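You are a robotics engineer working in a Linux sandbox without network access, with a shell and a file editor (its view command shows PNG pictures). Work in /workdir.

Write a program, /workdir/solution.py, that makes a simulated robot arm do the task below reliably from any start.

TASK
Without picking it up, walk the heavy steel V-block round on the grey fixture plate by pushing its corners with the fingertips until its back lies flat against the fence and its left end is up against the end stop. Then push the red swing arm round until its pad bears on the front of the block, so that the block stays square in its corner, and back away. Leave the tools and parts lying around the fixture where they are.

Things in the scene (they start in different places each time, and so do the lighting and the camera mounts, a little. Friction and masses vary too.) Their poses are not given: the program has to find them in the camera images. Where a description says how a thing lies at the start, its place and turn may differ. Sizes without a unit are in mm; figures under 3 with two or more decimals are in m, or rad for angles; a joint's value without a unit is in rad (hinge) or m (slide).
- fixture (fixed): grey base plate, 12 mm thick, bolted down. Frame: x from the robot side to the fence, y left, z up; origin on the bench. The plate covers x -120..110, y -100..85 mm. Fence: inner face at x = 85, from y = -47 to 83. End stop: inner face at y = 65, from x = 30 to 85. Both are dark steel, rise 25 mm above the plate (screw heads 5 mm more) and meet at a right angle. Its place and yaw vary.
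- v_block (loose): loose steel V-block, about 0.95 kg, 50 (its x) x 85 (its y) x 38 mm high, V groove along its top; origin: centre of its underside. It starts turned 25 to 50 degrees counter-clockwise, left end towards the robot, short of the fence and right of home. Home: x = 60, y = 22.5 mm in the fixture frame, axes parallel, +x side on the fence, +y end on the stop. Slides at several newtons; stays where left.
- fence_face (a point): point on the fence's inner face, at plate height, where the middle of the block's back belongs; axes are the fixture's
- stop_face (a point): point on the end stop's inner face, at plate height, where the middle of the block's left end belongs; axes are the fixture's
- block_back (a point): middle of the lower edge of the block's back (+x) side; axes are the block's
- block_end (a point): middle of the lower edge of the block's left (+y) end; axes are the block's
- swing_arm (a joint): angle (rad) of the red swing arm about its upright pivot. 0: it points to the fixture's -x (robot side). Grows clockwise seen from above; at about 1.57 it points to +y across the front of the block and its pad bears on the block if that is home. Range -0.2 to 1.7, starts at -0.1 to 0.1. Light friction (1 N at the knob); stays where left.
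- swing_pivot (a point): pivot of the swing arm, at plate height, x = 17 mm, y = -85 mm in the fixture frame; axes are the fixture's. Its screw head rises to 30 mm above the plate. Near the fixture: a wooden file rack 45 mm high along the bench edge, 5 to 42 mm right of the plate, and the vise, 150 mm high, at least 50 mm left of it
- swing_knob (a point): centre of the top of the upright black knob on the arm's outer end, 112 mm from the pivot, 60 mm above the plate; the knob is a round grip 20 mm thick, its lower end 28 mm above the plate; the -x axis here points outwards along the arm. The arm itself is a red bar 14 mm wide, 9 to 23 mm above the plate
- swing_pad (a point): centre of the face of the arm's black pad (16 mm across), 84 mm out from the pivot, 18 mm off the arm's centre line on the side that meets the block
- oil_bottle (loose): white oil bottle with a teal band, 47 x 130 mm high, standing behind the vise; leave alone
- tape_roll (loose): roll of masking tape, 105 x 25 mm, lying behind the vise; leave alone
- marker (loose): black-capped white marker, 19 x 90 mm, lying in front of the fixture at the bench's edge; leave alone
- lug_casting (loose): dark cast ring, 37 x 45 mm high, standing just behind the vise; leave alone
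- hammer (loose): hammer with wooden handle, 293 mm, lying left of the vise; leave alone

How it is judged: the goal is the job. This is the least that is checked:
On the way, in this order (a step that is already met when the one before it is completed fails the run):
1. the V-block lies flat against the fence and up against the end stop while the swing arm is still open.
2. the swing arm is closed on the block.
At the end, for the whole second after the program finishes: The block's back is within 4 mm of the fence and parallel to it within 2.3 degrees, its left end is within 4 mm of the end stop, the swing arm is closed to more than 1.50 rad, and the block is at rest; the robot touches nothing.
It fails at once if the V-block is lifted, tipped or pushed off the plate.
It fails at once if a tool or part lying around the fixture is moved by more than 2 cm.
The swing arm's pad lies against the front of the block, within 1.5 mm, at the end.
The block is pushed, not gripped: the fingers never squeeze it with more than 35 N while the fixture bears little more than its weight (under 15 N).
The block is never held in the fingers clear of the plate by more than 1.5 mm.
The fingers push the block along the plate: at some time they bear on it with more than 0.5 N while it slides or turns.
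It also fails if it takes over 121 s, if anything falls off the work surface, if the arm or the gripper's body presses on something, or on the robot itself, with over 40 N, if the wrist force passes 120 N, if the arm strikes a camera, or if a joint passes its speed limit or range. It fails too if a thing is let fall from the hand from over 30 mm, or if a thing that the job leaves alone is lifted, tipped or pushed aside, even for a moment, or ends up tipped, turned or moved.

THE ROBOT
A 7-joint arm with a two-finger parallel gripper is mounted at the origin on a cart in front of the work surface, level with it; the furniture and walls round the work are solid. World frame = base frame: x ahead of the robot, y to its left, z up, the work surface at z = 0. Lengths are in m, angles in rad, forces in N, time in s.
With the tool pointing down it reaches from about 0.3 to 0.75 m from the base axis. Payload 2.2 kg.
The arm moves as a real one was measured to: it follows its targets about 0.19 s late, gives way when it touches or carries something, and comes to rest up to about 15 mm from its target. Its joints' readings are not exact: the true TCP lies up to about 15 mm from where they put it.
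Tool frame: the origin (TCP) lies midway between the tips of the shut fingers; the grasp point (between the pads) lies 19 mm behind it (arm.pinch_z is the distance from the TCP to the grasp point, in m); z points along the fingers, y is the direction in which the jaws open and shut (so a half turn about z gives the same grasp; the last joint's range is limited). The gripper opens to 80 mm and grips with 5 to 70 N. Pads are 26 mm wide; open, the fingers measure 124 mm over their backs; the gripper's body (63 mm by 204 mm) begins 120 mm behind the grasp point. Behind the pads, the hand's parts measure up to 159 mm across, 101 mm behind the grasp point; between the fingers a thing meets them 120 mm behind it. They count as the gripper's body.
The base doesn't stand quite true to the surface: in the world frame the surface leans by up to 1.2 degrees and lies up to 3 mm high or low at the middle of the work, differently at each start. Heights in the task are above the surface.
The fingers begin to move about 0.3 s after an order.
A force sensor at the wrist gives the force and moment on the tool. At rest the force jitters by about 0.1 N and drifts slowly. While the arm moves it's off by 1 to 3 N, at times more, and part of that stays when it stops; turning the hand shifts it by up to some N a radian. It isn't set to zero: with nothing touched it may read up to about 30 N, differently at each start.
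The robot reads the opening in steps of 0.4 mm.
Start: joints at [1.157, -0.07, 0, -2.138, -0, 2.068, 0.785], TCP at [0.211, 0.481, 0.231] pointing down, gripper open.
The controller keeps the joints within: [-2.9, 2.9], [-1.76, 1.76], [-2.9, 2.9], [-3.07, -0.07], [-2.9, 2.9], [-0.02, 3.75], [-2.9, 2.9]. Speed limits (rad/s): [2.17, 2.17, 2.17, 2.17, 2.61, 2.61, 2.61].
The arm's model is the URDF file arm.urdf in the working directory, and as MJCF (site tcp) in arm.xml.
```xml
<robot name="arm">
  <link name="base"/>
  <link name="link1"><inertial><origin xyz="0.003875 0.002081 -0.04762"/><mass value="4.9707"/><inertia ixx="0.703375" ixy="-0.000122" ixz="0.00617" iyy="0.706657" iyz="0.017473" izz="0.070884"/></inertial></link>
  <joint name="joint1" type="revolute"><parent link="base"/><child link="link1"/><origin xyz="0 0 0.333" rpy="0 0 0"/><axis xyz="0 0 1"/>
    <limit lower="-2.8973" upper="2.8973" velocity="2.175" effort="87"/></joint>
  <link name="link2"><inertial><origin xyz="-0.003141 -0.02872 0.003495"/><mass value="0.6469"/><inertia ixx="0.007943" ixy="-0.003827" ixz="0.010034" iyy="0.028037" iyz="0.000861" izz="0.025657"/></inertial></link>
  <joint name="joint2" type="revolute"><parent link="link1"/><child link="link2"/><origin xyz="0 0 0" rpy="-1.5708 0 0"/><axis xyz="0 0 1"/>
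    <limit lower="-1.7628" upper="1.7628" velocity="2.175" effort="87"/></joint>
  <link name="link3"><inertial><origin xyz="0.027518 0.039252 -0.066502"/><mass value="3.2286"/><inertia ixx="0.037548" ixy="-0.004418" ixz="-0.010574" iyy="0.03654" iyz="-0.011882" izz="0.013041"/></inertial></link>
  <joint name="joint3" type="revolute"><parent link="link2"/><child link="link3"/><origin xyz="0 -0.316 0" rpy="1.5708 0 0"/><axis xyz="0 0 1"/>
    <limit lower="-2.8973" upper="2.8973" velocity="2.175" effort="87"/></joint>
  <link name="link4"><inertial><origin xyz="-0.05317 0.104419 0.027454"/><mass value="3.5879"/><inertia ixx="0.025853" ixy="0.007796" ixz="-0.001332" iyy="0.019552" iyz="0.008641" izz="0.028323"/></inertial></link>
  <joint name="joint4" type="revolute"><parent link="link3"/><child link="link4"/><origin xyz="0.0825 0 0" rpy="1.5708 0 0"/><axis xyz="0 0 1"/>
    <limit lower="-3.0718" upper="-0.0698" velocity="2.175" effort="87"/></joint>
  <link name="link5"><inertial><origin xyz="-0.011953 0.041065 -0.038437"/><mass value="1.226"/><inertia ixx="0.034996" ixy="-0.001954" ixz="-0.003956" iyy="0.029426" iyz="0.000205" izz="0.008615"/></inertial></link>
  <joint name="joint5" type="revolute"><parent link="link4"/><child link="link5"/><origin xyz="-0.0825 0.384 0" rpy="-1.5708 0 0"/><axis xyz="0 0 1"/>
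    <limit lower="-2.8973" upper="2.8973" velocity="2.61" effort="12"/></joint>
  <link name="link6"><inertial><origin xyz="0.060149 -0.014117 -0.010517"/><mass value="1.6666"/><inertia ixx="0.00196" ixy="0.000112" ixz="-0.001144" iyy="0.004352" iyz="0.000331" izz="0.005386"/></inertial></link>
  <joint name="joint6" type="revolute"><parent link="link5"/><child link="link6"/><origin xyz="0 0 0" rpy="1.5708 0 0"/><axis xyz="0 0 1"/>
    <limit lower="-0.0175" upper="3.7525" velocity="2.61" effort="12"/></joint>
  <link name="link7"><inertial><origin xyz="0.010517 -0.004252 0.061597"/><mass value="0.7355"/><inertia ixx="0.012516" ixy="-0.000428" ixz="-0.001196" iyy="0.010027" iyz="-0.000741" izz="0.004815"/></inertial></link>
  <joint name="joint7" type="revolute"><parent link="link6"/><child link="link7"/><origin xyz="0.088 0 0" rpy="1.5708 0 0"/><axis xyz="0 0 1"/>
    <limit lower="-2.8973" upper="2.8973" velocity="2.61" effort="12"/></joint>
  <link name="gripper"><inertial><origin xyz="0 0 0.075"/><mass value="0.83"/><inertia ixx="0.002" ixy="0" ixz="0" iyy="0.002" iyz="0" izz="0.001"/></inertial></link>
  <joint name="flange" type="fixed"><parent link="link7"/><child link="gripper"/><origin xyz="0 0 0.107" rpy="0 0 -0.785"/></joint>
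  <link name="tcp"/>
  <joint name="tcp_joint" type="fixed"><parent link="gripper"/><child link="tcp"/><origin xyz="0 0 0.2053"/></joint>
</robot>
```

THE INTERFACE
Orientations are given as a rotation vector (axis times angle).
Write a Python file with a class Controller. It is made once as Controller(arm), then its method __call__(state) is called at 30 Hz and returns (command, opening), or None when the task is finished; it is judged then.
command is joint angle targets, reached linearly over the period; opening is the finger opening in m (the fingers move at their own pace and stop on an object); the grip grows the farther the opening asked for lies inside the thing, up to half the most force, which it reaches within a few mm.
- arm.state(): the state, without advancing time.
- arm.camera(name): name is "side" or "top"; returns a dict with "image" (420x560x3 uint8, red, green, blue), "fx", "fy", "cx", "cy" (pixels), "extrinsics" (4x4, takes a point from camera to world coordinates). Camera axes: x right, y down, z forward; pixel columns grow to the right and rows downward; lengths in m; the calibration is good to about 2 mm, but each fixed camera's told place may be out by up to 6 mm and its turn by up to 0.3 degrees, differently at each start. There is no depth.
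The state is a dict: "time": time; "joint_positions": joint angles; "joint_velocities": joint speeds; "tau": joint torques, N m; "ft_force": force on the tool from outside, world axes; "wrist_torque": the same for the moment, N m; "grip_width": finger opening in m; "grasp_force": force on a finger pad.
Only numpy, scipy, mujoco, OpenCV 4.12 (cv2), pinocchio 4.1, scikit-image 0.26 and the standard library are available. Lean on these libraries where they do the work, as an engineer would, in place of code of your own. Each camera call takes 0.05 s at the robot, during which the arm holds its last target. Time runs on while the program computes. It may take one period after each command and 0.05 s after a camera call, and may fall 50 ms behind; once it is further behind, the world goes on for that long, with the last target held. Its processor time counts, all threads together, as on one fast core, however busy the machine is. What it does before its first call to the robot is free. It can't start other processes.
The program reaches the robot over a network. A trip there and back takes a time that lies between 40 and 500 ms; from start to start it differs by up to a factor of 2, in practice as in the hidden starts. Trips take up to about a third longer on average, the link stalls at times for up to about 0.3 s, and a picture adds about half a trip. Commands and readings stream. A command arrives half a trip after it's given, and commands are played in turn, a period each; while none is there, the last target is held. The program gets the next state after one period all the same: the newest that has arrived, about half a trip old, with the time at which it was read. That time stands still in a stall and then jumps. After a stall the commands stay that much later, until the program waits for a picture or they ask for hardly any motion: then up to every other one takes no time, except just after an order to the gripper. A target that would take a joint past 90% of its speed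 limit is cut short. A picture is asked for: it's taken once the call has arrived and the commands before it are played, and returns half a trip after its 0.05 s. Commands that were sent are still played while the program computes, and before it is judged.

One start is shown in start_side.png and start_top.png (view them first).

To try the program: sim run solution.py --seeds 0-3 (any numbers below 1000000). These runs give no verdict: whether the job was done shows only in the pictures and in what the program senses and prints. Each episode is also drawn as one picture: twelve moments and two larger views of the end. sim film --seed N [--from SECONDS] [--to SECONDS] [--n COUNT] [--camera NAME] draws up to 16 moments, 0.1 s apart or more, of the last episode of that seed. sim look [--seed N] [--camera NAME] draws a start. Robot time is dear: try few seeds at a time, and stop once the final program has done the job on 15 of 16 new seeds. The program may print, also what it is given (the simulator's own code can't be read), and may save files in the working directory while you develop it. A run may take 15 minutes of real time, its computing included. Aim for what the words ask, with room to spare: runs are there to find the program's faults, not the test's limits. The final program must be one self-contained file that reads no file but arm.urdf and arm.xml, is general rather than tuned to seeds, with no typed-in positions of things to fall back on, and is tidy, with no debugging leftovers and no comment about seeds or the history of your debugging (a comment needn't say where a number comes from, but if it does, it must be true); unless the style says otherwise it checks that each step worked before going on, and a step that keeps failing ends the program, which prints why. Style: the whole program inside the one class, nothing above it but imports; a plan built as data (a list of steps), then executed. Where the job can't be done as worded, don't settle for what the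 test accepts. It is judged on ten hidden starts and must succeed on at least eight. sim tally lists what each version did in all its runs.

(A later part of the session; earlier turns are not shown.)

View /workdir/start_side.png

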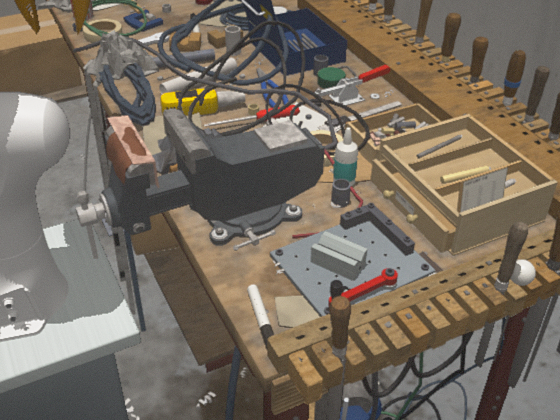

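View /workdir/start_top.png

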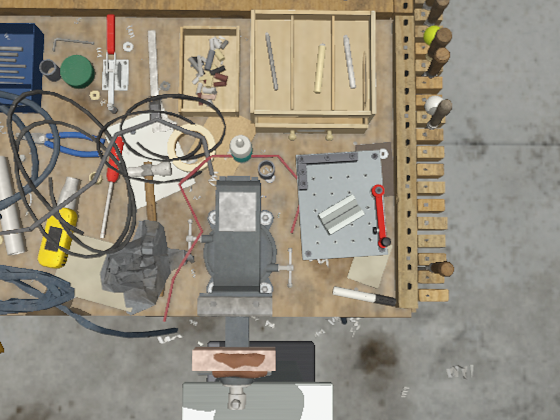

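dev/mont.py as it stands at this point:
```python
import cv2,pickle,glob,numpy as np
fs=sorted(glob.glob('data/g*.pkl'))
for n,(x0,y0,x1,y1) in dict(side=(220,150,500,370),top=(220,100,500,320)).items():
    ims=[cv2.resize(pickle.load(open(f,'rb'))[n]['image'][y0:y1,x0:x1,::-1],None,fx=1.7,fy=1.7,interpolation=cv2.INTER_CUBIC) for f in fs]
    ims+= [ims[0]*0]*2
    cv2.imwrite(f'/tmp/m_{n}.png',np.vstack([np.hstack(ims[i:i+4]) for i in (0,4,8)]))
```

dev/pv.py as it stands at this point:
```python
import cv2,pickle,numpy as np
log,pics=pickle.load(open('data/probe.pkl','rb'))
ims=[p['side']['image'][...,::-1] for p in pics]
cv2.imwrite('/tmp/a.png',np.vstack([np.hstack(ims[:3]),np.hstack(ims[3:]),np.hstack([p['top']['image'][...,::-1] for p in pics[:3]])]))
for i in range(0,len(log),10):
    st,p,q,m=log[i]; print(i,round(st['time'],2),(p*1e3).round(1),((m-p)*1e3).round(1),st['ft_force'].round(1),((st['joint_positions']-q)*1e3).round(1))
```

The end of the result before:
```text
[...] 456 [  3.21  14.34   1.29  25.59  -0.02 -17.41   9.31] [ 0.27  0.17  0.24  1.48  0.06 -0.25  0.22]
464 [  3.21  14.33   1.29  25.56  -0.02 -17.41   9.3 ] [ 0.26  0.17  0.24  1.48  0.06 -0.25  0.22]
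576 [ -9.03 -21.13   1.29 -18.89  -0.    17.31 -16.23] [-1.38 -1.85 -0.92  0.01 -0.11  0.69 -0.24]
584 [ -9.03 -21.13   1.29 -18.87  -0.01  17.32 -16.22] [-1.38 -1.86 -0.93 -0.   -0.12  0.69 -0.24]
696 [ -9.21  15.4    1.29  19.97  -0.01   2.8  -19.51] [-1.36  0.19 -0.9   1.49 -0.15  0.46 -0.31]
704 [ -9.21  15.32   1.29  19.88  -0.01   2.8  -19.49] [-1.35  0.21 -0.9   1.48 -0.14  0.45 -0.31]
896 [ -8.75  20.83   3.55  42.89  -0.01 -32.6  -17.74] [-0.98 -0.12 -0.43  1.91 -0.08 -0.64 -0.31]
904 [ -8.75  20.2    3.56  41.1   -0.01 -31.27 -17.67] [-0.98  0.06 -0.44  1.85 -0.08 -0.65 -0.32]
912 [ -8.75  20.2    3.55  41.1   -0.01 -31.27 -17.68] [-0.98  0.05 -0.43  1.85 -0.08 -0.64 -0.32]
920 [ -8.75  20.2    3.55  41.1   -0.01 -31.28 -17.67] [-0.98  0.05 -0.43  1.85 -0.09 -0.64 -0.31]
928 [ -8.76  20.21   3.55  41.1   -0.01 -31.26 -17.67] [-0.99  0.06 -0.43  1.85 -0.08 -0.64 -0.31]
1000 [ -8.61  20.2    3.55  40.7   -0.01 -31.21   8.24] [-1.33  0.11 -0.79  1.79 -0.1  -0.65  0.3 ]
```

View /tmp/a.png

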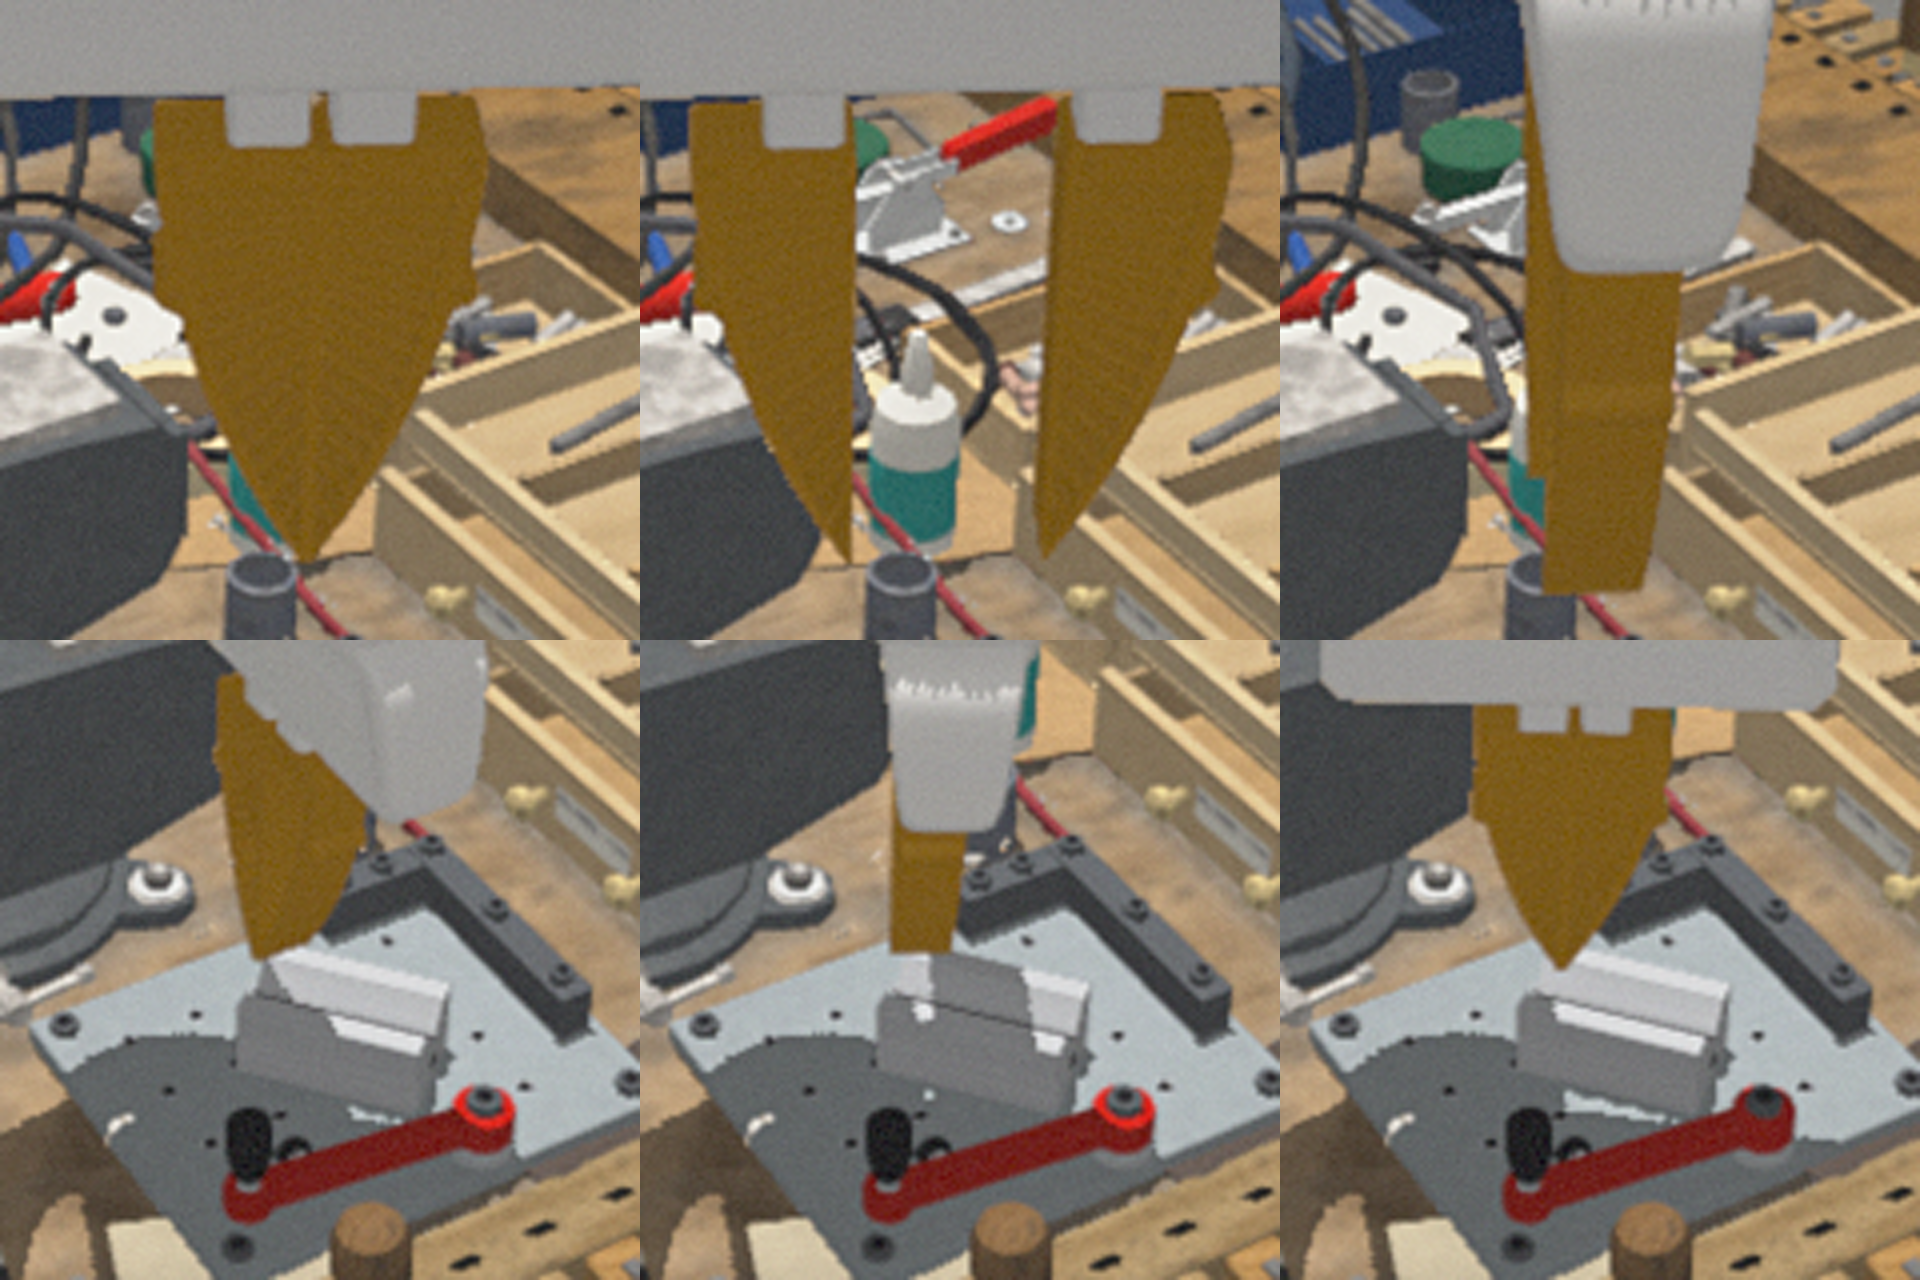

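```bash
cd /workdir; cat > dev/id2.py <<'E'
import pickle,numpy as np,mujoco
from scipy.optimize import least_squares
np.set_printoptions(precision=3,suppress=True,linewidth=160)
log,pics=pickle.load(open('data/probe.pkl','rb'))
m=mujoco.MjModel.from_xml_path('arm.xml');d=mujoco.MjData(m)
def dyn(q):
    d.qpos[:]=q;d.qvel[:]=0;mujoco.mj_forward(m,d)
    J=np.zeros((6,7));mujoco.mj_jacSite(m,d,J[:3],J[3:],0)
    return J,d.qfrc_bias.copy(),d.site_xmat[0].reshape(3,3)[:,2].copy()
def Jat(J,z,off):
    r=-z*off; S=np.array([[0,-r[2],r[1]],[r[2],0,-r[0]],[-r[1],r[0],0]]); J=J.copy(); J[:3]-=S@J[3:]; return J
D=[]
for i in range(25,len(log)):
    st,p,q,_=log[i]
    if np.abs(log[i-20][2]-q).max()<1e-6 and np.abs(st['joint_velocities']).max()<.006:
        J,g,z=dyn(st['joint_positions']);D.append((q-st['joint_positions'],st['tau']-g,J,z))
def res(x):
    out=[]
    for e,t,J,z in D:
        J=Jat(J,z,x[9]); K=np.diag(x[:7])+J.T@np.diag([x[7]]*3+[x[8]]*3)@J
        out.append(K@e+np.r_[0,x[10],0,x[11],0,x[12],0]-t)
    return np.r_[np.ravel(out),(x[:7]-[40,30,50,25,35,25,10])*.01]
r=least_squares(res,[40,30,50,25,35,25,10,400,15,.2,0,0,0]);print(r.x,r.fun.std(),len(D))
# torque while moving slowly
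for i in range(350,790,12):
    st=log[i][0];J,g,z=dyn(st['joint_positions']);print(i,(st['joint_velocities']*1e3).round(),(st['tau']-g).round(2))
E
python dev/id2.py
```

```text
[ 59.806  30.805  21.939  25.495  34.968  25.201   8.134 415.711  14.42    0.217   0.014  -0.05   -0.011] 0.0837829849600412 88
350 [ 1.  1. -0. -2.  1. -1. -2.] [-0.91 -0.38  0.24  0.31 -0.16  0.77 -0.32]
362 [-2.  2.  1.  0. -2.  1.  0.] [-0.85 -0.32  0.29  0.45 -0.15  0.79 -0.32]
374 [ 1.  1.  3. -3. -0.  5.  1.] [-0.67 -0.06  0.31  1.08 -0.14  0.78 -0.27]
386 [ 2. 20.  5. 32.  0.  2. -1.] [-0.4   0.35  0.3   1.52 -0.1   0.71 -0.19]
398 [-0. 51.  7. 59.  1.  2. -0.] [-0.03  0.21  0.29  1.49 -0.07  0.5  -0.09]
410 [ 3. 52.  7. 59.  2.  1.  1.] [ 0.32  0.19  0.28  1.47 -0.03  0.26  0.01]
422 [10. 42.  0. 53.  3. -1. -1.] [0.28 0.17 0.25 1.48 0.02 0.01 0.12]
434 [ 8. 32. -1. 41.  1. -0. -3.] [ 0.26  0.15  0.26  1.47  0.05 -0.16  0.19]
446 [ 2. 12. -2. 13.  2. -1. -3.] [ 0.25  0.13  0.23  1.44  0.06 -0.25  0.22]
458 [ 0.  1. -1. -1.  1.  1.  0.] [ 0.26  0.16  0.23  1.48  0.06 -0.25  0.21]
470 [ 0.  1.  0. -1.  1. -2.  0.] [ 0.26  0.16  0.24  1.48  0.06 -0.26  0.22]
482 [ 1.  1. -4. -1.  1. -0.  0.] [ 0.22  0.14  0.22  1.4   0.06 -0.26  0.21]
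494 [ 1.  1.  1. -1.  1.  2. -0.] [-0.11 -0.08 -0.03  0.68  0.05 -0.31  0.19]
506 [  2.   3.   1. -14.  -0.  -1.  -0.] [-0.67 -0.76 -0.46 -0.1   0.05 -0.3   0.16]
518 [ -1.  -8.   1. -33.  -1.   1.  -1.] [-1.36 -2.21 -0.97  0.02  0.03  0.02  0.12]
530 [-12. -56.   0. -62.   1.  -2.   2.] [-1.41 -1.94 -1.01 -0.02 -0.03  0.22 -0.01]
542 [ -9. -45.  -0. -54.  -1.  -2.   1.] [-1.39 -1.9  -0.98  0.01 -0.07  0.46 -0.12]
554 [ -8. -33.  -1. -40.   2.   0.   0.] [-1.38 -1.87 -0.94  0.01 -0.1   0.6  -0.19]
566 [ -0. -13.  -0. -12.   1.   0.  -1.] [-1.37 -1.83 -0.92  0.02 -0.11  0.69 -0.24]
578 [-0.  1.  0.  0.  1.  1.  3.] [-1.38 -1.87 -0.93  0.01 -0.11  0.69 -0.23]
590 [ 3. -1. -0.  1. -0.  0.  2.] [-1.37 -1.86 -0.93  0.   -0.11  0.7  -0.24]
602 [ 0. -2. -3.  1.  2.  1. -2.] [-1.42 -1.86 -0.96  0.01 -0.12  0.7  -0.24]
614 [-18.   1.  -0.   1.   0.   0. -15.] [-1.47 -1.77 -1.01  0.28 -0.15  0.73 -0.31]
626 [-29.   0.  -0.   1.  -2.  -0. -29.] [-1.44 -1.6  -0.99  0.77 -0.15  0.78 -0.31]
638 [-35.  -1.  -1.  -1.  -0.   2. -34.] [-1.41 -1.35 -0.99  1.35 -0.15  0.78 -0.32]
650 [-36.  -1.  -0.   5.   1.  -1. -35.] [-1.4  -1.19 -0.99  1.53 -0.14  0.78 -0.32]
662 [-21.   0.  -2.   8.  -1.   1. -22.] [-1.55 -0.35 -1.07  1.51 -0.15  0.63 -0.32]
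674 [-25.   0.   1.   6.  -2.   0. -23.] [-1.33  0.2  -0.92  1.48 -0.15  0.51 -0.31]
686 [-12.   9.   1.  10.  -0.  -1. -11.] [-1.34  0.22 -0.91  1.47 -0.15  0.47 -0.32]
698 [ 1.  2. -1.  2. -1. -1. -1.] [-1.36  0.19 -0.9   1.49 -0.15  0.46 -0.31]
710 [-1.  1.  2. -0.  1. -1.  1.] [-1.35  0.21 -0.9   1.49 -0.15  0.46 -0.32]
722 [-0. -1. -1. -1.  1.  2. -1.] [-1.21  0.19 -0.79  1.44 -0.14  0.45 -0.3 ]
734 [ 1. -0. -1. -0. -2.  0.  2.] [-0.64  0.13 -0.38  1.21 -0.14  0.44 -0.26]
746 [ 5.  0.  2. -1. -1.  1. -0.] [ 0.52 -0.01  0.45  0.76 -0.1   0.38 -0.15]
758 [34. -0.  0. -2. -1.  2. -0.] [ 0.3  -0.22  0.27  0.13  0.04  0.32  0.16]
770 [ 36.  -0.  -0. -11.   0.   0.  30.] [ 0.33 -0.77  0.27  0.01  0.11  0.4   0.32]
782 [34.  1. -1. -9.  1. -1. 31.] [ 0.27 -1.43  0.22  0.02  0.1   0.53  0.31]
```

```bash
cd /workdir; cat > dev/rect.py <<'E'
import cv2,pickle,glob,numpy as np
from scipy.optimize import minimize
from scipy import ndimage as ndi
def proj(c,P):
    E=c['extrinsics'];p=(P-E[:3,3])@E[:3,:3];return np.stack([c['fx']*p[...,0]/p[...,2]+c['cx'],c['fy']*p[...,1]/p[...,2]+c['cy']],-1)
def back(c,uv,z):
    E=c['extrinsics'];r=np.c_[(uv[:,0]-c['cx'])/c['fx'],(uv[:,1]-c['cy'])/c['fy'],np.ones(len(uv))]@E[:3,:3].T
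    return E[:3,3]+r*((z-E[2,3])/r[:,2])[:,None]
def W(x,P):
    c,s=np.cos(x[2]),np.sin(x[2]);return P@np.array([[c,s,0],[-s,c,0],[0,0,1]])*1e-3+[x[0],x[1],.012]
def samp(im,uv): return np.stack([ndi.map_coordinates(im[...,k],[uv[...,1],uv[...,0]],order=1) for k in range(3)],-1)
segs=np.array([[-120,-100,0,-120,85,0],[-120,85,0,25,85,0],[-120,-100,0,110,-100,0],[110,-100,0,110,-50,0],[85,-47,25,85,65,25],[30,65,25,85,65,25],[30,65,25,30,83,25]],float).reshape(-1,2,3)
t=np.linspace(.05,.95,30)[None,:,None];P=segs[:,:1]*(1-t)+segs[:,1:]*t
out=[];outs=[]
for f in sorted(glob.glob('data/g*.pkl')):
    d=pickle.load(open(f,'rb'));c=d['top'];im=c['image'].astype(float)
    r,g,b=im.transpose(2,0,1);red=(r>1.9*np.maximum(g,b))&(r>70)
    n,l,st,_=cv2.connectedComponentsWithStats(red.astype(np.uint8))
    for k in range(1,n):
        if st[k,4]>120:
            v,u=np.nonzero(l==k);p=back(c,np.c_[u,v],.035)[:,:2];m=p.mean(0);_,s,V=np.linalg.svd(p-m,full_matrices=False)
            print('  ',st[k,4],m.round(3),(s/len(p)**.5*1e3).round(1),np.ptp((p-m)@V.T,axis=0).round(3))
            if m[1]<-.15: a=V[0]*np.sign(V[0,0]);piv=m+a*(((p-m)@a).max()-.013);yaw=np.arctan2(a[1],a[0])
    def sc(x):
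        uv=proj(c,W(x,P));tt=uv[:,-1]-uv[:,0];nn=tt[:,::-1]*[1,-1]/np.linalg.norm(tt,axis=1)[:,None]
        return -np.sqrt(np.linalg.norm((samp(im,uv+nn[:,None])-samp(im,uv-nn[:,None])).mean(1),axis=1)).sum()
    xs=[np.r_[piv-(W([0,0,y],np.array([17,-85,0.]))[:2]),y] for y in yaw+np.arange(-.12,.13,.02)]
    x=min((minimize(sc,x,method='Nelder-Mead',options=dict(initial_simplex=x+np.r_[[[0,0,0]],np.diag([.002,.002,.01])])) for x in xs),key=lambda r:r.fun).x
    print(f,x)
    X,Y=np.meshgrid(np.arange(130,-140,-.25),np.arange(110,-130,-.25),indexing='ij')
    out.append([samp(im,proj(c,W(x,np.stack([X,Y,X*0+z],-1)))) for z in (0,25,38)])
out=np.array(out)
def grid(a):
    a=np.ascontiguousarray(a[...,::-1].astype(np.uint8))
    for x in range(-120,130,20): cv2.putText(a,str(x),(0,(130-x)*4),0,.5,(255,0,0));a[(130-x)*4,::6]=255,0,0
    for y in range(-120,110,20): cv2.putText(a,str(y),((110-y)*4,12),0,.5,(255,0,0));a[::6,(110-y)*4]=255,0,0
    return a
cv2.imwrite('/tmp/a.png',np.hstack([grid(out[:,0].mean(0)),grid(out[:,1].mean(0))]))
cv2.imwrite('/tmp/b.png',np.hstack([grid(out[4,2]),grid(out[8,2])]))
g=np.median(out[:,0],0).mean(-1);dd=ndi.gaussian_filter(g,16)-ndi.gaussian_filter(g,5)
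for i,j in zip(*np.nonzero((dd==ndi.maximum_filter(dd,50))&(dd>15))): print((130-i/4,110-j/4),round(dd[i,j]))
E
python dev/rect.py
```

View /tmp/a.png

View /tmp/b.png

```text
   305 [0.901 0.321] [25.6  5. ] [0.088 0.018]
   126 [0.587 0.308] [7.7 6.3] [0.033 0.026]
   380 [ 0.468 -0.234] [36.2  5.3] [0.133 0.028]
data/g0_953.pkl [ 0.49377511 -0.15316897  0.02645873]
   307 [0.908 0.328] [25.6  5.1] [0.09  0.018]
   122 [0.595 0.316] [7.9 6. ] [0.033 0.024]
   399 [ 0.469 -0.222] [37.5  5.5] [0.136 0.028]
data/g1_952.pkl [ 0.5065164  -0.14074872 -0.08893298]
   327 [0.892 0.329] [24.7  5.1] [0.086 0.018]
   146 [0.589 0.14 ] [39.3 12. ] [0.136 0.048]
   128 [0.584 0.319] [7.8 5.9] [0.033 0.024]
   386 [ 0.505 -0.231] [37.1  5.2] [0.134 0.026]
data/g2_951.pkl [ 0.53774053 -0.15236297  0.00367979]
   296 [0.906 0.324] [25.2  4.8] [0.088 0.016]
   130 [0.594 0.314] [8.1 6.2] [0.034 0.026]
   393 [ 0.489 -0.232] [37.1  5.3] [0.135 0.028]
data/g3_949.pkl [ 0.52399783 -0.15304734 -0.02954344]
   290 [0.899 0.322] [25.7  4.8] [0.088 0.017]
   126 [0.589 0.312] [7.9 6.2] [0.033 0.026]
   374 [ 0.46  -0.235] [36.8  5.2] [0.133 0.026]
data/g4_988.pkl [ 0.49162424 -0.15526668 -0.01600743]
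   280 [0.899 0.323] [25.7  4.6] [0.086 0.016]
   350 [ 0.496 -0.246] [36.2  5.2] [0.134 0.026]
data/g5_991.pkl [ 0.52869654 -0.16428576 -0.02560004]
   306 [0.892 0.321] [25.   4.8] [0.087 0.017]
   128 [0.584 0.313] [7.8 6. ] [0.032 0.025]
   390 [ 0.501 -0.209] [37.5  5.4] [0.134 0.028]
data/g6_985.pkl [ 0.52144304 -0.12574247  0.09681718]
   316 [0.905 0.328] [25.5  4.9] [0.089 0.018]
   133 [0.591 0.315] [7.8 6.2] [0.033 0.027]
   396 [ 0.494 -0.237] [37.9  5.3] [0.133 0.025]
data/g7_994.pkl [ 0.51646721 -0.15599559  0.08819724]
   279 [0.905 0.324] [25.6  4.6] [0.087 0.018]
   126 [0.596 0.314] [8.1 6.1] [0.035 0.026]
   375 [ 0.507 -0.219] [37.1  5.2] [0.135 0.026]
data/g8_1018.pkl [ 0.54502786 -0.14112904 -0.08256986]
   296 [0.899 0.321] [25.6  4.8] [0.087 0.018]
   129 [0.588 0.311] [8.  6.2] [0.034 0.026]
   401 [ 0.498 -0.241] [37.4  5.4] [0.135 0.027]
data/g9_1017.pkl [ 0.52243693 -0.15265499  0.06320944]
(np.float64(113.75), np.float64(-67.0)) 18
(np.float64(113.5), np.float64(-74.0)) 18
(np.float64(113.5), np.float64(-91.0)) 16
(np.float64(104.75), np.float64(-102.75)) 17
(np.float64(103.75), np.float64(72.0)) 18
(np.float64(102.25), np.float64(15.5)) 18
(np.float64(101.25), np.float64(-38.25)) 17
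(np.float64(98.0), np.float64(-87.75)) 40
(np.float64(91.0), np.float64(47.75)) 36
(np.float64(90.5), np.float64(1.75)) 37
(np.float64(90.25), np.float64(-16.0)) 40
(np.float64(89.5), np.float64(-44.5)) 44
(np.float64(79.5), np.float64(-102.0)) 20
(np.float64(59.75), np.float64(-101.75)) 19
(np.float64(58.25), np.float64(50.0)) 40
(np.float64(57.5), np.float64(12.0)) 43
(np.float64(57.0), np.float64(-25.75)) 44
(np.float64(56.75), np.float64(-64.0)) 47
(np.float64(42.25), np.float64(-101.75)) 18
(np.float64(35.75), np.float64(68.0)) 37
(np.float64(32.25), np.float64(-85.75)) 21
(np.float64(23.75), np.float64(50.25)) 44
(np.float64(22.75), np.float64(12.25)) 43
(np.float64(22.5), np.float64(-89.75)) 26
(np.float64(21.0), np.float64(-74.0)) 23
(np.float64(8.75), np.float64(-78.5)) 26
(np.float64(6.75), np.float64(86.5)) 19
(np.float64(-0.5), np.float64(86.5)) 19
(np.float64(-7.75), np.float64(-90.5)) 17
(np.float64(-11.5), np.float64(50.5)) 39
(np.float64(-12.75), np.float64(-78.75)) 25
(np.float64(-13.5), np.float64(-63.25)) 48
(np.float64(-14.0), np.float64(-44.0)) 15
(np.float64(-26.75), np.float64(-77.75)) 26
(np.float64(-28.75), np.float64(-89.25)) 17
(np.float64(-31.75), np.float64(86.75)) 19
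(np.float64(-46.0), np.float64(87.0)) 19
(np.float64(-46.0), np.float64(-88.25)) 17
(np.float64(-46.25), np.float64(50.75)) 39
(np.float64(-47.5), np.float64(-25.0)) 50
(np.float64(-47.75), np.float64(12.5)) 34
(np.float64(-47.75), np.float64(-63.0)) 42
(np.float64(-48.0), np.float64(-77.5)) 19
(np.float64(-58.75), np.float64(-67.25)) 55
(np.float64(-67.5), np.float64(-65.75)) 57
(np.float64(-81.5), np.float64(51.0)) 39
(np.float64(-82.25), np.float64(13.25)) 36
(np.float64(-82.5), np.float64(-24.75)) 41
(np.float64(-83.0), np.float64(-63.25)) 43
(np.float64(-85.75), np.float64(-93.0)) 32
(np.float64(-97.25), np.float64(-73.0)) 30
(np.float64(-105.25), np.float64(71.75)) 32
(np.float64(-106.25), np.float64(-87.75)) 29
(np.float64(-118.75), np.float64(-12.25)) 17
```

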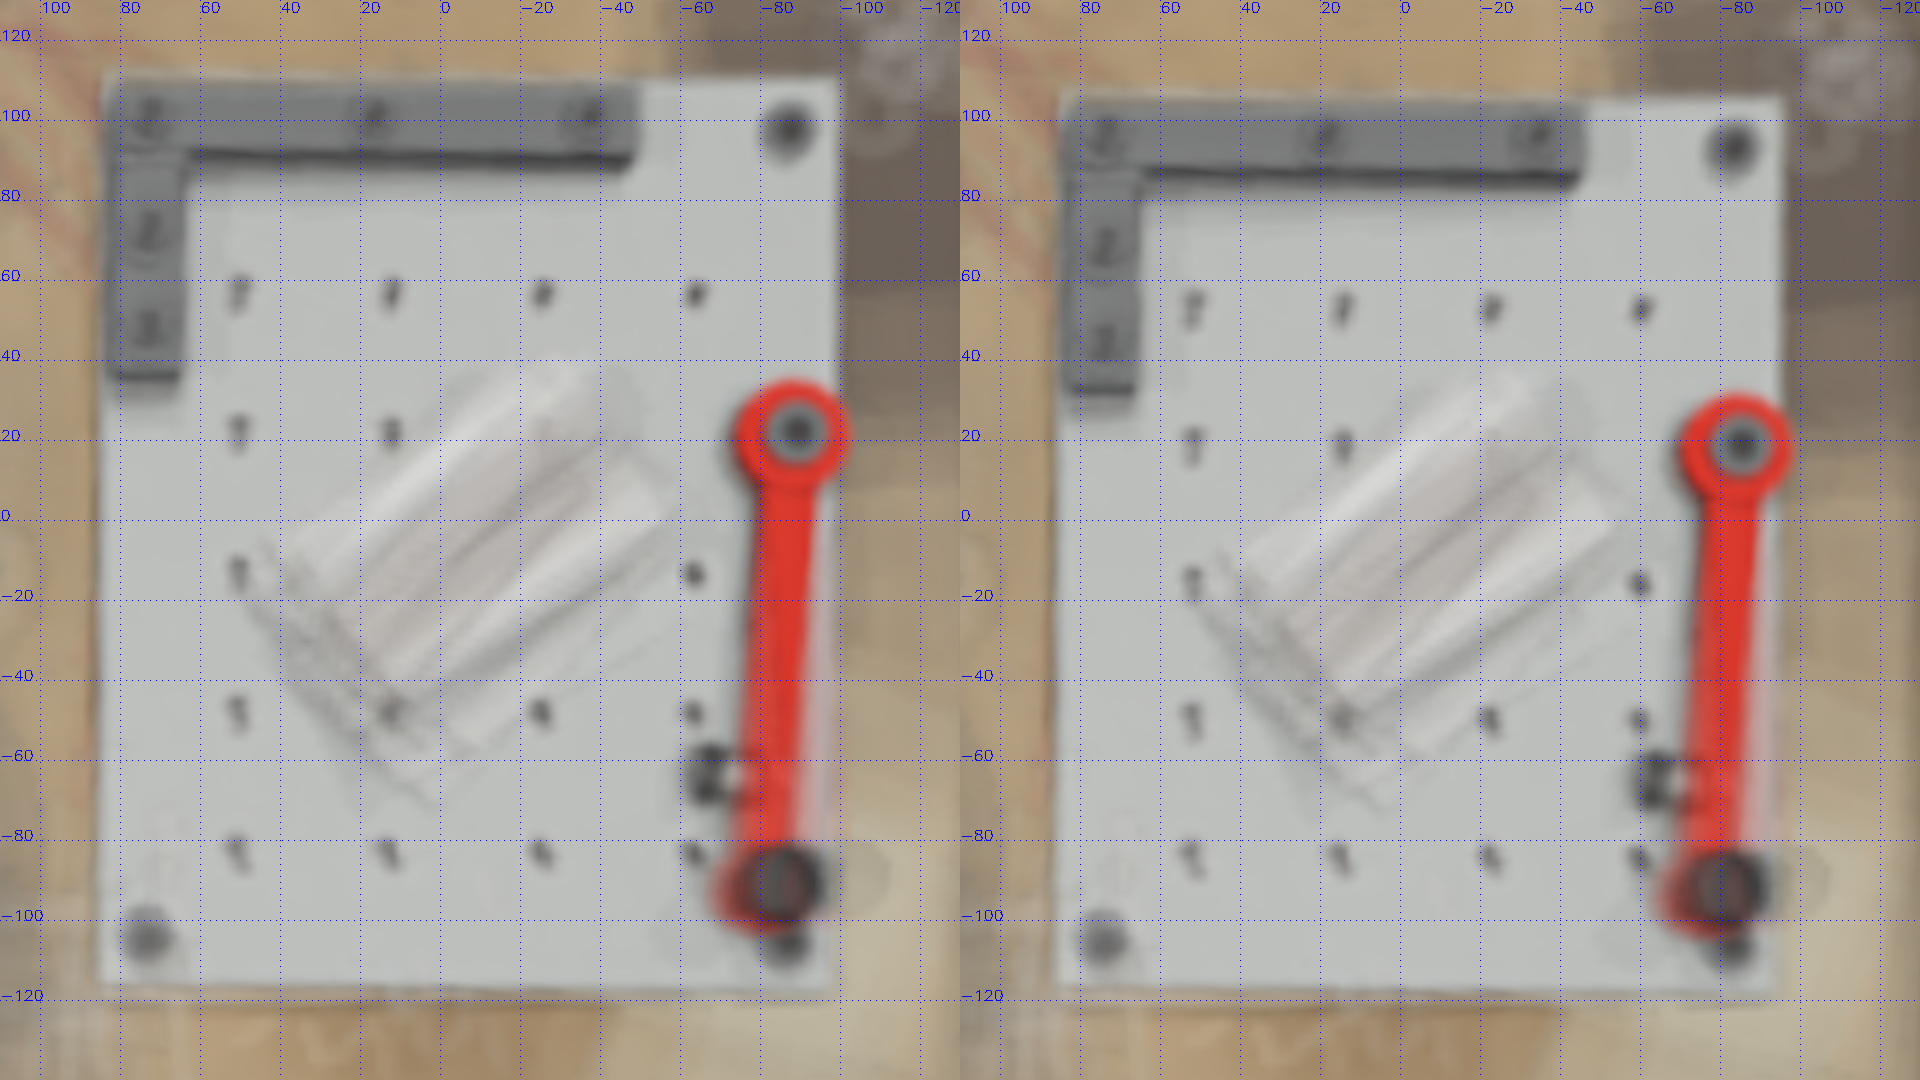

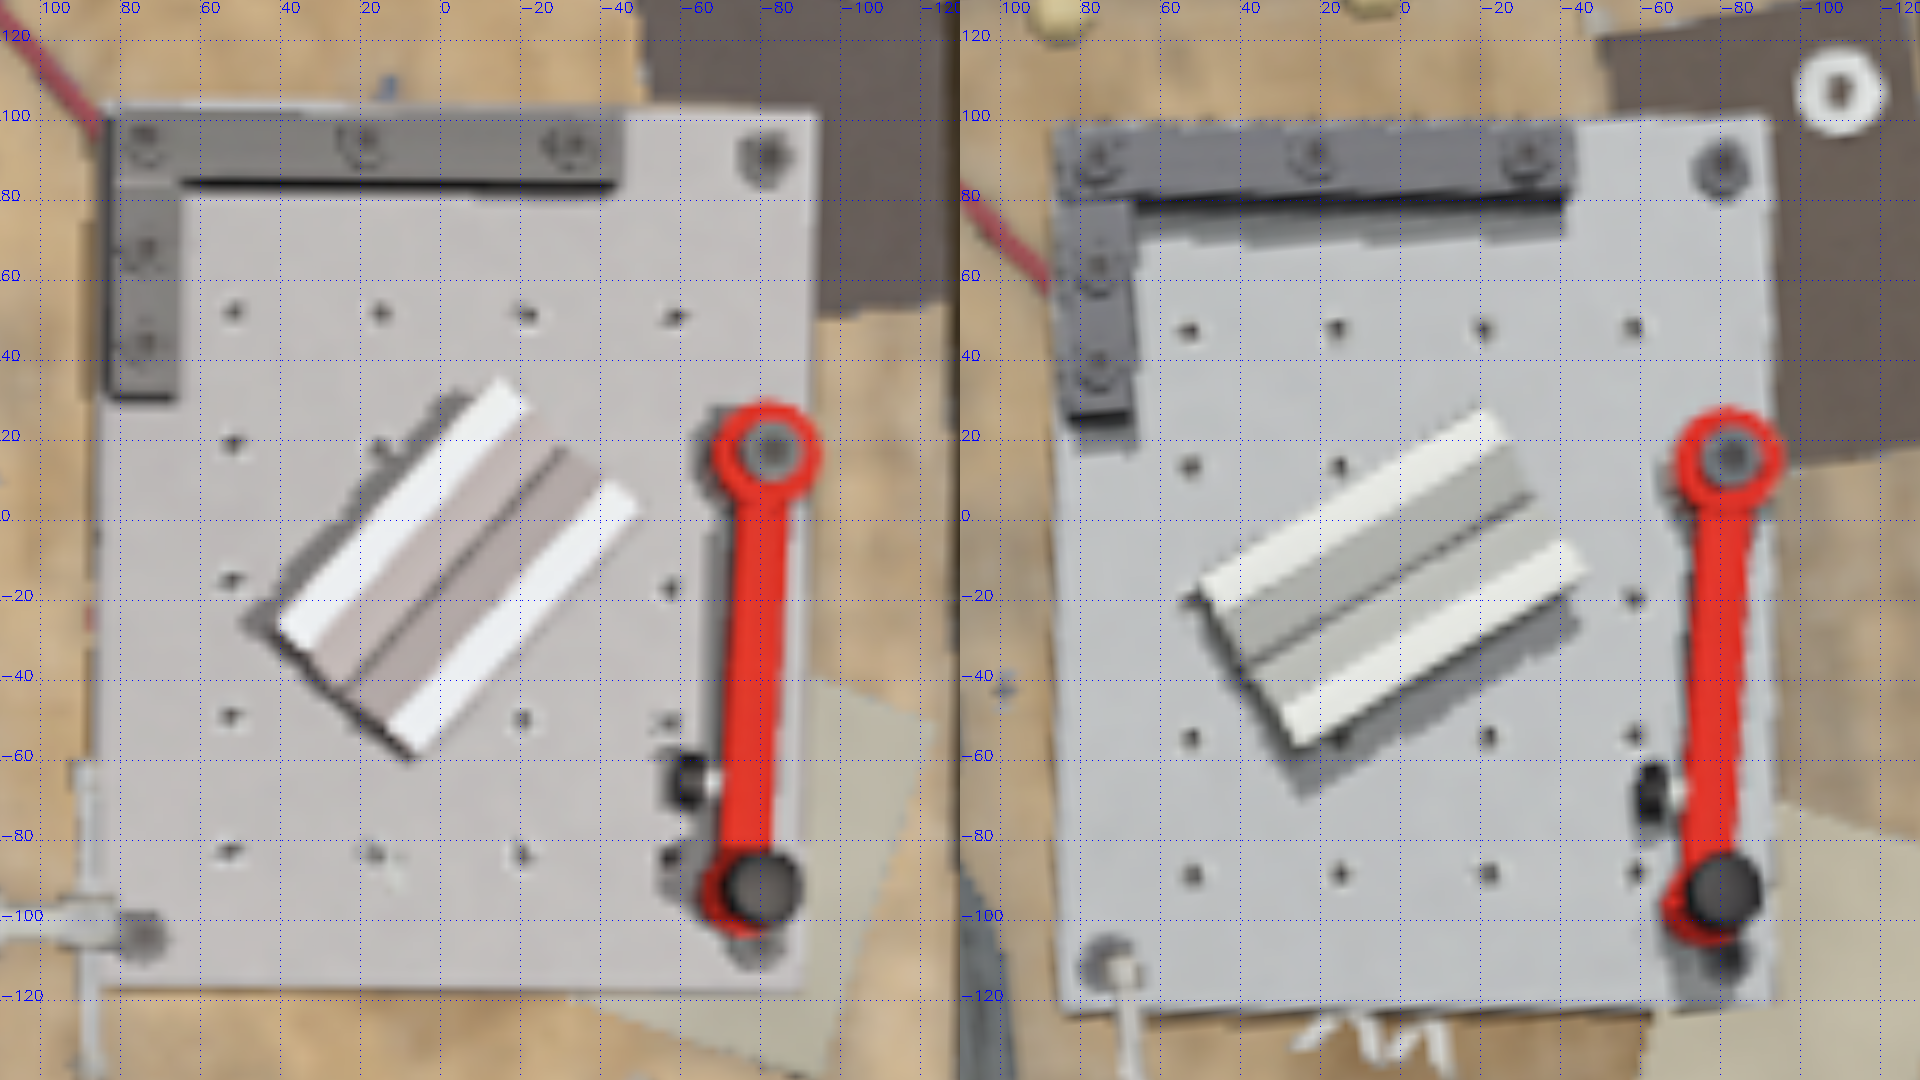

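```bash
cd /workdir; cat > dev/vis.py <<'E'
import itertools

import cv2
import mujoco
import numpy as np
from scipy.optimize import least_squares
from scipy.spatial import ConvexHull
from scipy.spatial.transform import Rotation


class Controller:
    class Failure(Exception):
        """Ends the program; the message says why."""

    PLATE_THICKNESS = 12.0
    FENCE_X, STOP_Y, STOP_FRONT = 85.0, 65.0, 30.0
    HALF_WIDTH, HALF_LENGTH, BLOCK_HEIGHT = 25.0, 42.5, 38.0
    GROOVE = 15.0
    PIVOT = np.array([17.0, -85.0])
    KNOB_RADIUS, KNOB_REACH = 10.0, 112.0
    FINGER_HALF_WIDTH = 13.0
    FINGER_PROFILE = ((0, 1.0), (20, 11.5), (45, 22.0))

    # ------------------------------------------------------------------ geometry

    @staticmethod
    def heading(angle):
        return np.array([np.cos(angle), np.sin(angle)])

    @staticmethod
    def place(points, pose):
        """Points (2D or 3D) of a body that lies at pose = (x, y, angle)."""
        c, s = np.cos(pose[2]), np.sin(pose[2])
        out = np.array(points, float)
        out[..., :2] = out[..., :2] @ np.array([[c, s], [-s, c]]) + pose[:2]
        return out

    @staticmethod
    def box(*spans):
        return np.array(list(itertools.product(*spans)), float)

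    @staticmethod
    def pieces(*paths):
        """Cut polylines into short segments, shape (n, 2, 3)."""
        out = []
        for path in paths:
            for a, b in itertools.pairwise(np.array(path, float)):
                cuts = np.linspace(a, b, max(2, round(np.linalg.norm(b - a) / 14) + 1))
                out += itertools.pairwise(cuts)
        return np.array(out)

    def fixture_solids(self):
        return [self.box((85, 105), (-47, 83), (0, 25)), self.box((30, 85), (65, 83), (0, 25))]

    def fixture_edges(self):
        return self.pieces(
            [(25, 85, 0), (-120, 85, 0), (-120, -100, 0), (110, -100, 0), (110, -55, 0)],
            [(30, 83, 25), (30, 65, 25), (85, 65, 25), (85, -47, 25), (105, -47, 25),
             (105, 83, 25), (30, 83, 25)],
            [(30, 83, 0), (30, 65, 0), (85, 65, 0), (85, -47, 0), (105, -47, 0)],
            [(30, 83, 0), (30, 83, 25)], [(105, -47, 0), (105, -47, 25)])

    def block_section(self):
        w, h, g = self.HALF_WIDTH, self.BLOCK_HEIGHT, self.GROOVE
        return [(-w, 0), (-w, h), (-g, h), (0, h - g), (g, h), (w, h), (w, 0), (-w, 0)]

    def block_solids(self, pose):
        half = self.block_section()[:4] + [(0, 0)]
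        return [self.place([(side * x, y, z) for x, z in half
                            for y in (-self.HALF_LENGTH, self.HALF_LENGTH)], pose)
                for side in (-1, 1)]

    def block_edges(self):
        section, ends = self.block_section(), (-self.HALF_LENGTH, self.HALF_LENGTH)
        return self.pieces(*[[(x, y, z) for x, z in section] for y in ends],
                           *[[(x, y, z) for y in ends] for x, z in section[:-1] if x])

    def swing_pose(self, angle):
        """Pose of a frame at the pivot whose x axis runs out along the swing arm."""
        return np.r_[self.PIVOT, np.pi - angle]

    def swing_solids(self, angle):
        parts = [self.box((0, 124), (-7, 7), (9, 23)), self.box((-14, 14), (-14, 14), (0, 30)),
                 self.box((102, 122), (-10, 10), (9, 60)), self.box((76, 92), (-18, 0), (8, 24))]
        return [self.place(part, self.swing_pose(angle)) for part in parts]

    # ------------------------------------------------------------------ vision

    @staticmethod
    def project(view, points):
        """Pixels of points given in the frame that view["pose"] refers to."""
        p = points @ view["pose"][:3, :3].T + view["pose"][:3, 3]
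        return p[..., :2] / p[..., 2:] * (view["fx"], view["fy"]) + (view["cx"], view["cy"])

    @staticmethod
    def sample(image, pixels):
        flat = pixels.reshape(len(pixels), -1, 2).astype(np.float32)
        values = cv2.remap(image, flat, None, cv2.INTER_LINEAR, borderMode=cv2.BORDER_REPLICATE)
        return values.reshape(*pixels.shape[:-1], -1)

    @staticmethod
    def in_sight(view, segments, solids):
        """Which segments none of the convex solids hides from the camera."""
        eye = np.linalg.inv(view["pose"])[:3, 3]
        middles = segments.mean(1)
        seen = np.ones(len(middles), bool)
        for solid in solids:
            planes = ConvexHull(solid).equations
            gap = middles @ planes[:, :3].T + planes[:, 3] + 0.05
            rate = (eye - middles) @ planes[:, :3].T
            cross = -gap / np.where(rate == 0, 1e-9, rate)
            enter = np.where(rate < 0, cross, 0).max(1).clip(0)
            seen &= enter >= np.where(rate >= 0, cross, 1).min(1)
        return seen

    def find_edges(self, image, ends, reach):
        """For each image segment: its normal, a point on the nearby edge, and a 0..1 weight."""
        along = ends[:, 1] - ends[:, 0]
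        length = np.linalg.norm(along, axis=1, keepdims=True)
        normal = along[:, ::-1] * (1, -1) / length
        offsets = np.arange(-reach - 0.5, reach + 0.51, 0.25)
        base = ends[:, :1] + along[:, None] * np.linspace(0.12, 0.88, 6)[:, None]
        profile = self.sample(image, base[:, None] + offsets[:, None, None] * normal[:, None, None])
        profile = profile.mean(2)
        slope = np.linalg.norm(profile[:, 4:] - profile[:, :-4], axis=2)
        offsets = offsets[2:-2]
        peak = np.pad((slope[:, 1:-1] >= slope[:, :-2]) & (slope[:, 1:-1] >= slope[:, 2:]),
                      ((0, 0), (1, 1)))
        quality = peak * slope ** 2 / (slope ** 2 + 0.25 ** 2)
        best = (quality * slope ** 0.5 * np.exp(-2 * (offsets / reach) ** 2)).argmax(1)
        weight = quality[np.arange(len(ends)), best] * (length[:, 0] / 5).clip(0, 1)
        return normal, ends.mean(1) + offsets[best, None] * normal, weight

    def fit_edges(self, views, model, start, spread, reaches):
        """Fit parameters so that a wire model lies on the edges in the pictures.

        model(x, view) gives (view, segments, hiding solids); spread is the prior's deviation
        around start. Returns the parameters and the share of the model that lies on an edge.
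        """
        x = start = np.array(start, float)
        for reach in reaches:
            found = []
            for view in views:
                posed, segments, solids = model(x, view)
                seen = self.in_sight(posed, segments, solids())
                ends = self.project(posed, segments[seen])
                found.append((view, seen, *self.find_edges(view["tone"], ends, reach)))
            weights = np.concatenate([f[-1] for f in found])

            def misses(x):
                out = []
                for view, seen, normal, target, _ in found:
                    posed, segments, _ = model(x, view)
                    out.append(((self.project(posed, segments[seen].mean(1)) - target) * normal).sum(1))
                return np.concatenate(out)

            def residuals(x):
                scale = 0.3 * reach
                miss = misses(x)
                robust = np.sign(miss) * scale * np.sqrt(np.log1p((miss / scale) ** 2))
                return np.r_[robust * weights ** 0.5, 0.7 * (x - start) / spread]

            x = least_squares(residuals, x, x_scale=spread, ftol=1e-4, max_nfev=15).x
        return x, float(np.mean(weights * np.exp(-0.5 * (misses(x) / 0.6) ** 2)))

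    def take_pictures(self, *names):
        views = []
        for name in names:
            view = dict(self.arm.camera(name), name=name)
            view["tone"] = cv2.GaussianBlur(np.sqrt(view["image"].astype(np.float32)), (0, 0), 0.6)
            view["pose"] = self.camera_poses.get(name)
            views.append(view)
        return views

    @staticmethod
    def redness(view):
        r, g, b = view["image"].astype(np.float32).transpose(2, 0, 1)
        return ((r - np.maximum(g, b)) / (r + 10) * 4 - 1.2).clip(0, 1)

    def red_bars(self, view):
        """(centre, direction) in the world of every red thing of the swing arm's size."""
        count, labels = cv2.connectedComponents((self.redness(view) > 0.6).astype(np.uint8))
        eye, axes = view["extrinsics"][:3, 3] * 1e3, view["extrinsics"][:3, :3]
        for label in np.flatnonzero(np.bincount(labels.ravel(), minlength=count)[1:] > 150) + 1:
            v, u = np.nonzero(labels == label)
            rays = np.c_[(u - view["cx"]) / view["fx"], (v - view["cy"]) / view["fy"],
                         np.ones(len(u))] @ axes.T
            points = (eye + rays * (self.PLATE_THICKNESS + 23 - eye[2]) / rays[:, 2:])[:, :2]
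            principal = np.linalg.svd(points - points.mean(0), full_matrices=False)[2]
            length, width = np.ptp(points @ principal.T, axis=0)
            if 100 < length < 160 and width < 40:
                yield points, principal[0] * np.sign(principal[0, 0])

    def locate_fixture(self, views):
        """Find the fixture from its red arm, then fit its pose and each camera's shift."""
        edges = self.fixture_edges()

        def frame(x):
            out = np.eye(4)
            out[:3, :3], out[:3, 3] = Rotation.from_rotvec(x[3:6]).as_matrix(), x[:3]
            return out

        def model(x, view):
            camera = view["extrinsics"].copy()
            camera[:3, 3] = camera[:3, 3] * 1e3 + (x[6:9] if view["name"] == "top" else x[9:12])
            return dict(view, pose=np.linalg.inv(camera) @ frame(x)), edges, self.fixture_solids

        spread = np.array([20, 20, 2, 0.012, 0.012, 0.1] + [5] * 6)
        top, side = views
        fits = []
        for points, inward in self.red_bars(top):
            centre = points.mean(0)
            pivot = centre + inward * (((points - centre) @ inward).max() - 13)
            for yaw in np.arctan2(inward[1], inward[0]) + np.linspace(-0.1, 0.1, 5):
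                origin = self.place(-self.PIVOT, np.r_[pivot, yaw])
                start = np.r_[origin, self.PLATE_THICKNESS, 0, 0, yaw, np.zeros(6)]
                fits.append(self.fit_edges([top], model, start, spread, (4, 2)))
        if not fits:
            raise self.Failure("no red swing arm in the top picture")
        x = max(fits, key=lambda fit: fit[1])[0]
        posed = model(x, side)[0]
        ends = self.project(posed, edges[self.in_sight(posed, edges, self.fixture_solids())])
        shifts = self.box(range(-14, 15, 2), range(-14, 15, 2))
        ...
        return x
E
echo
```

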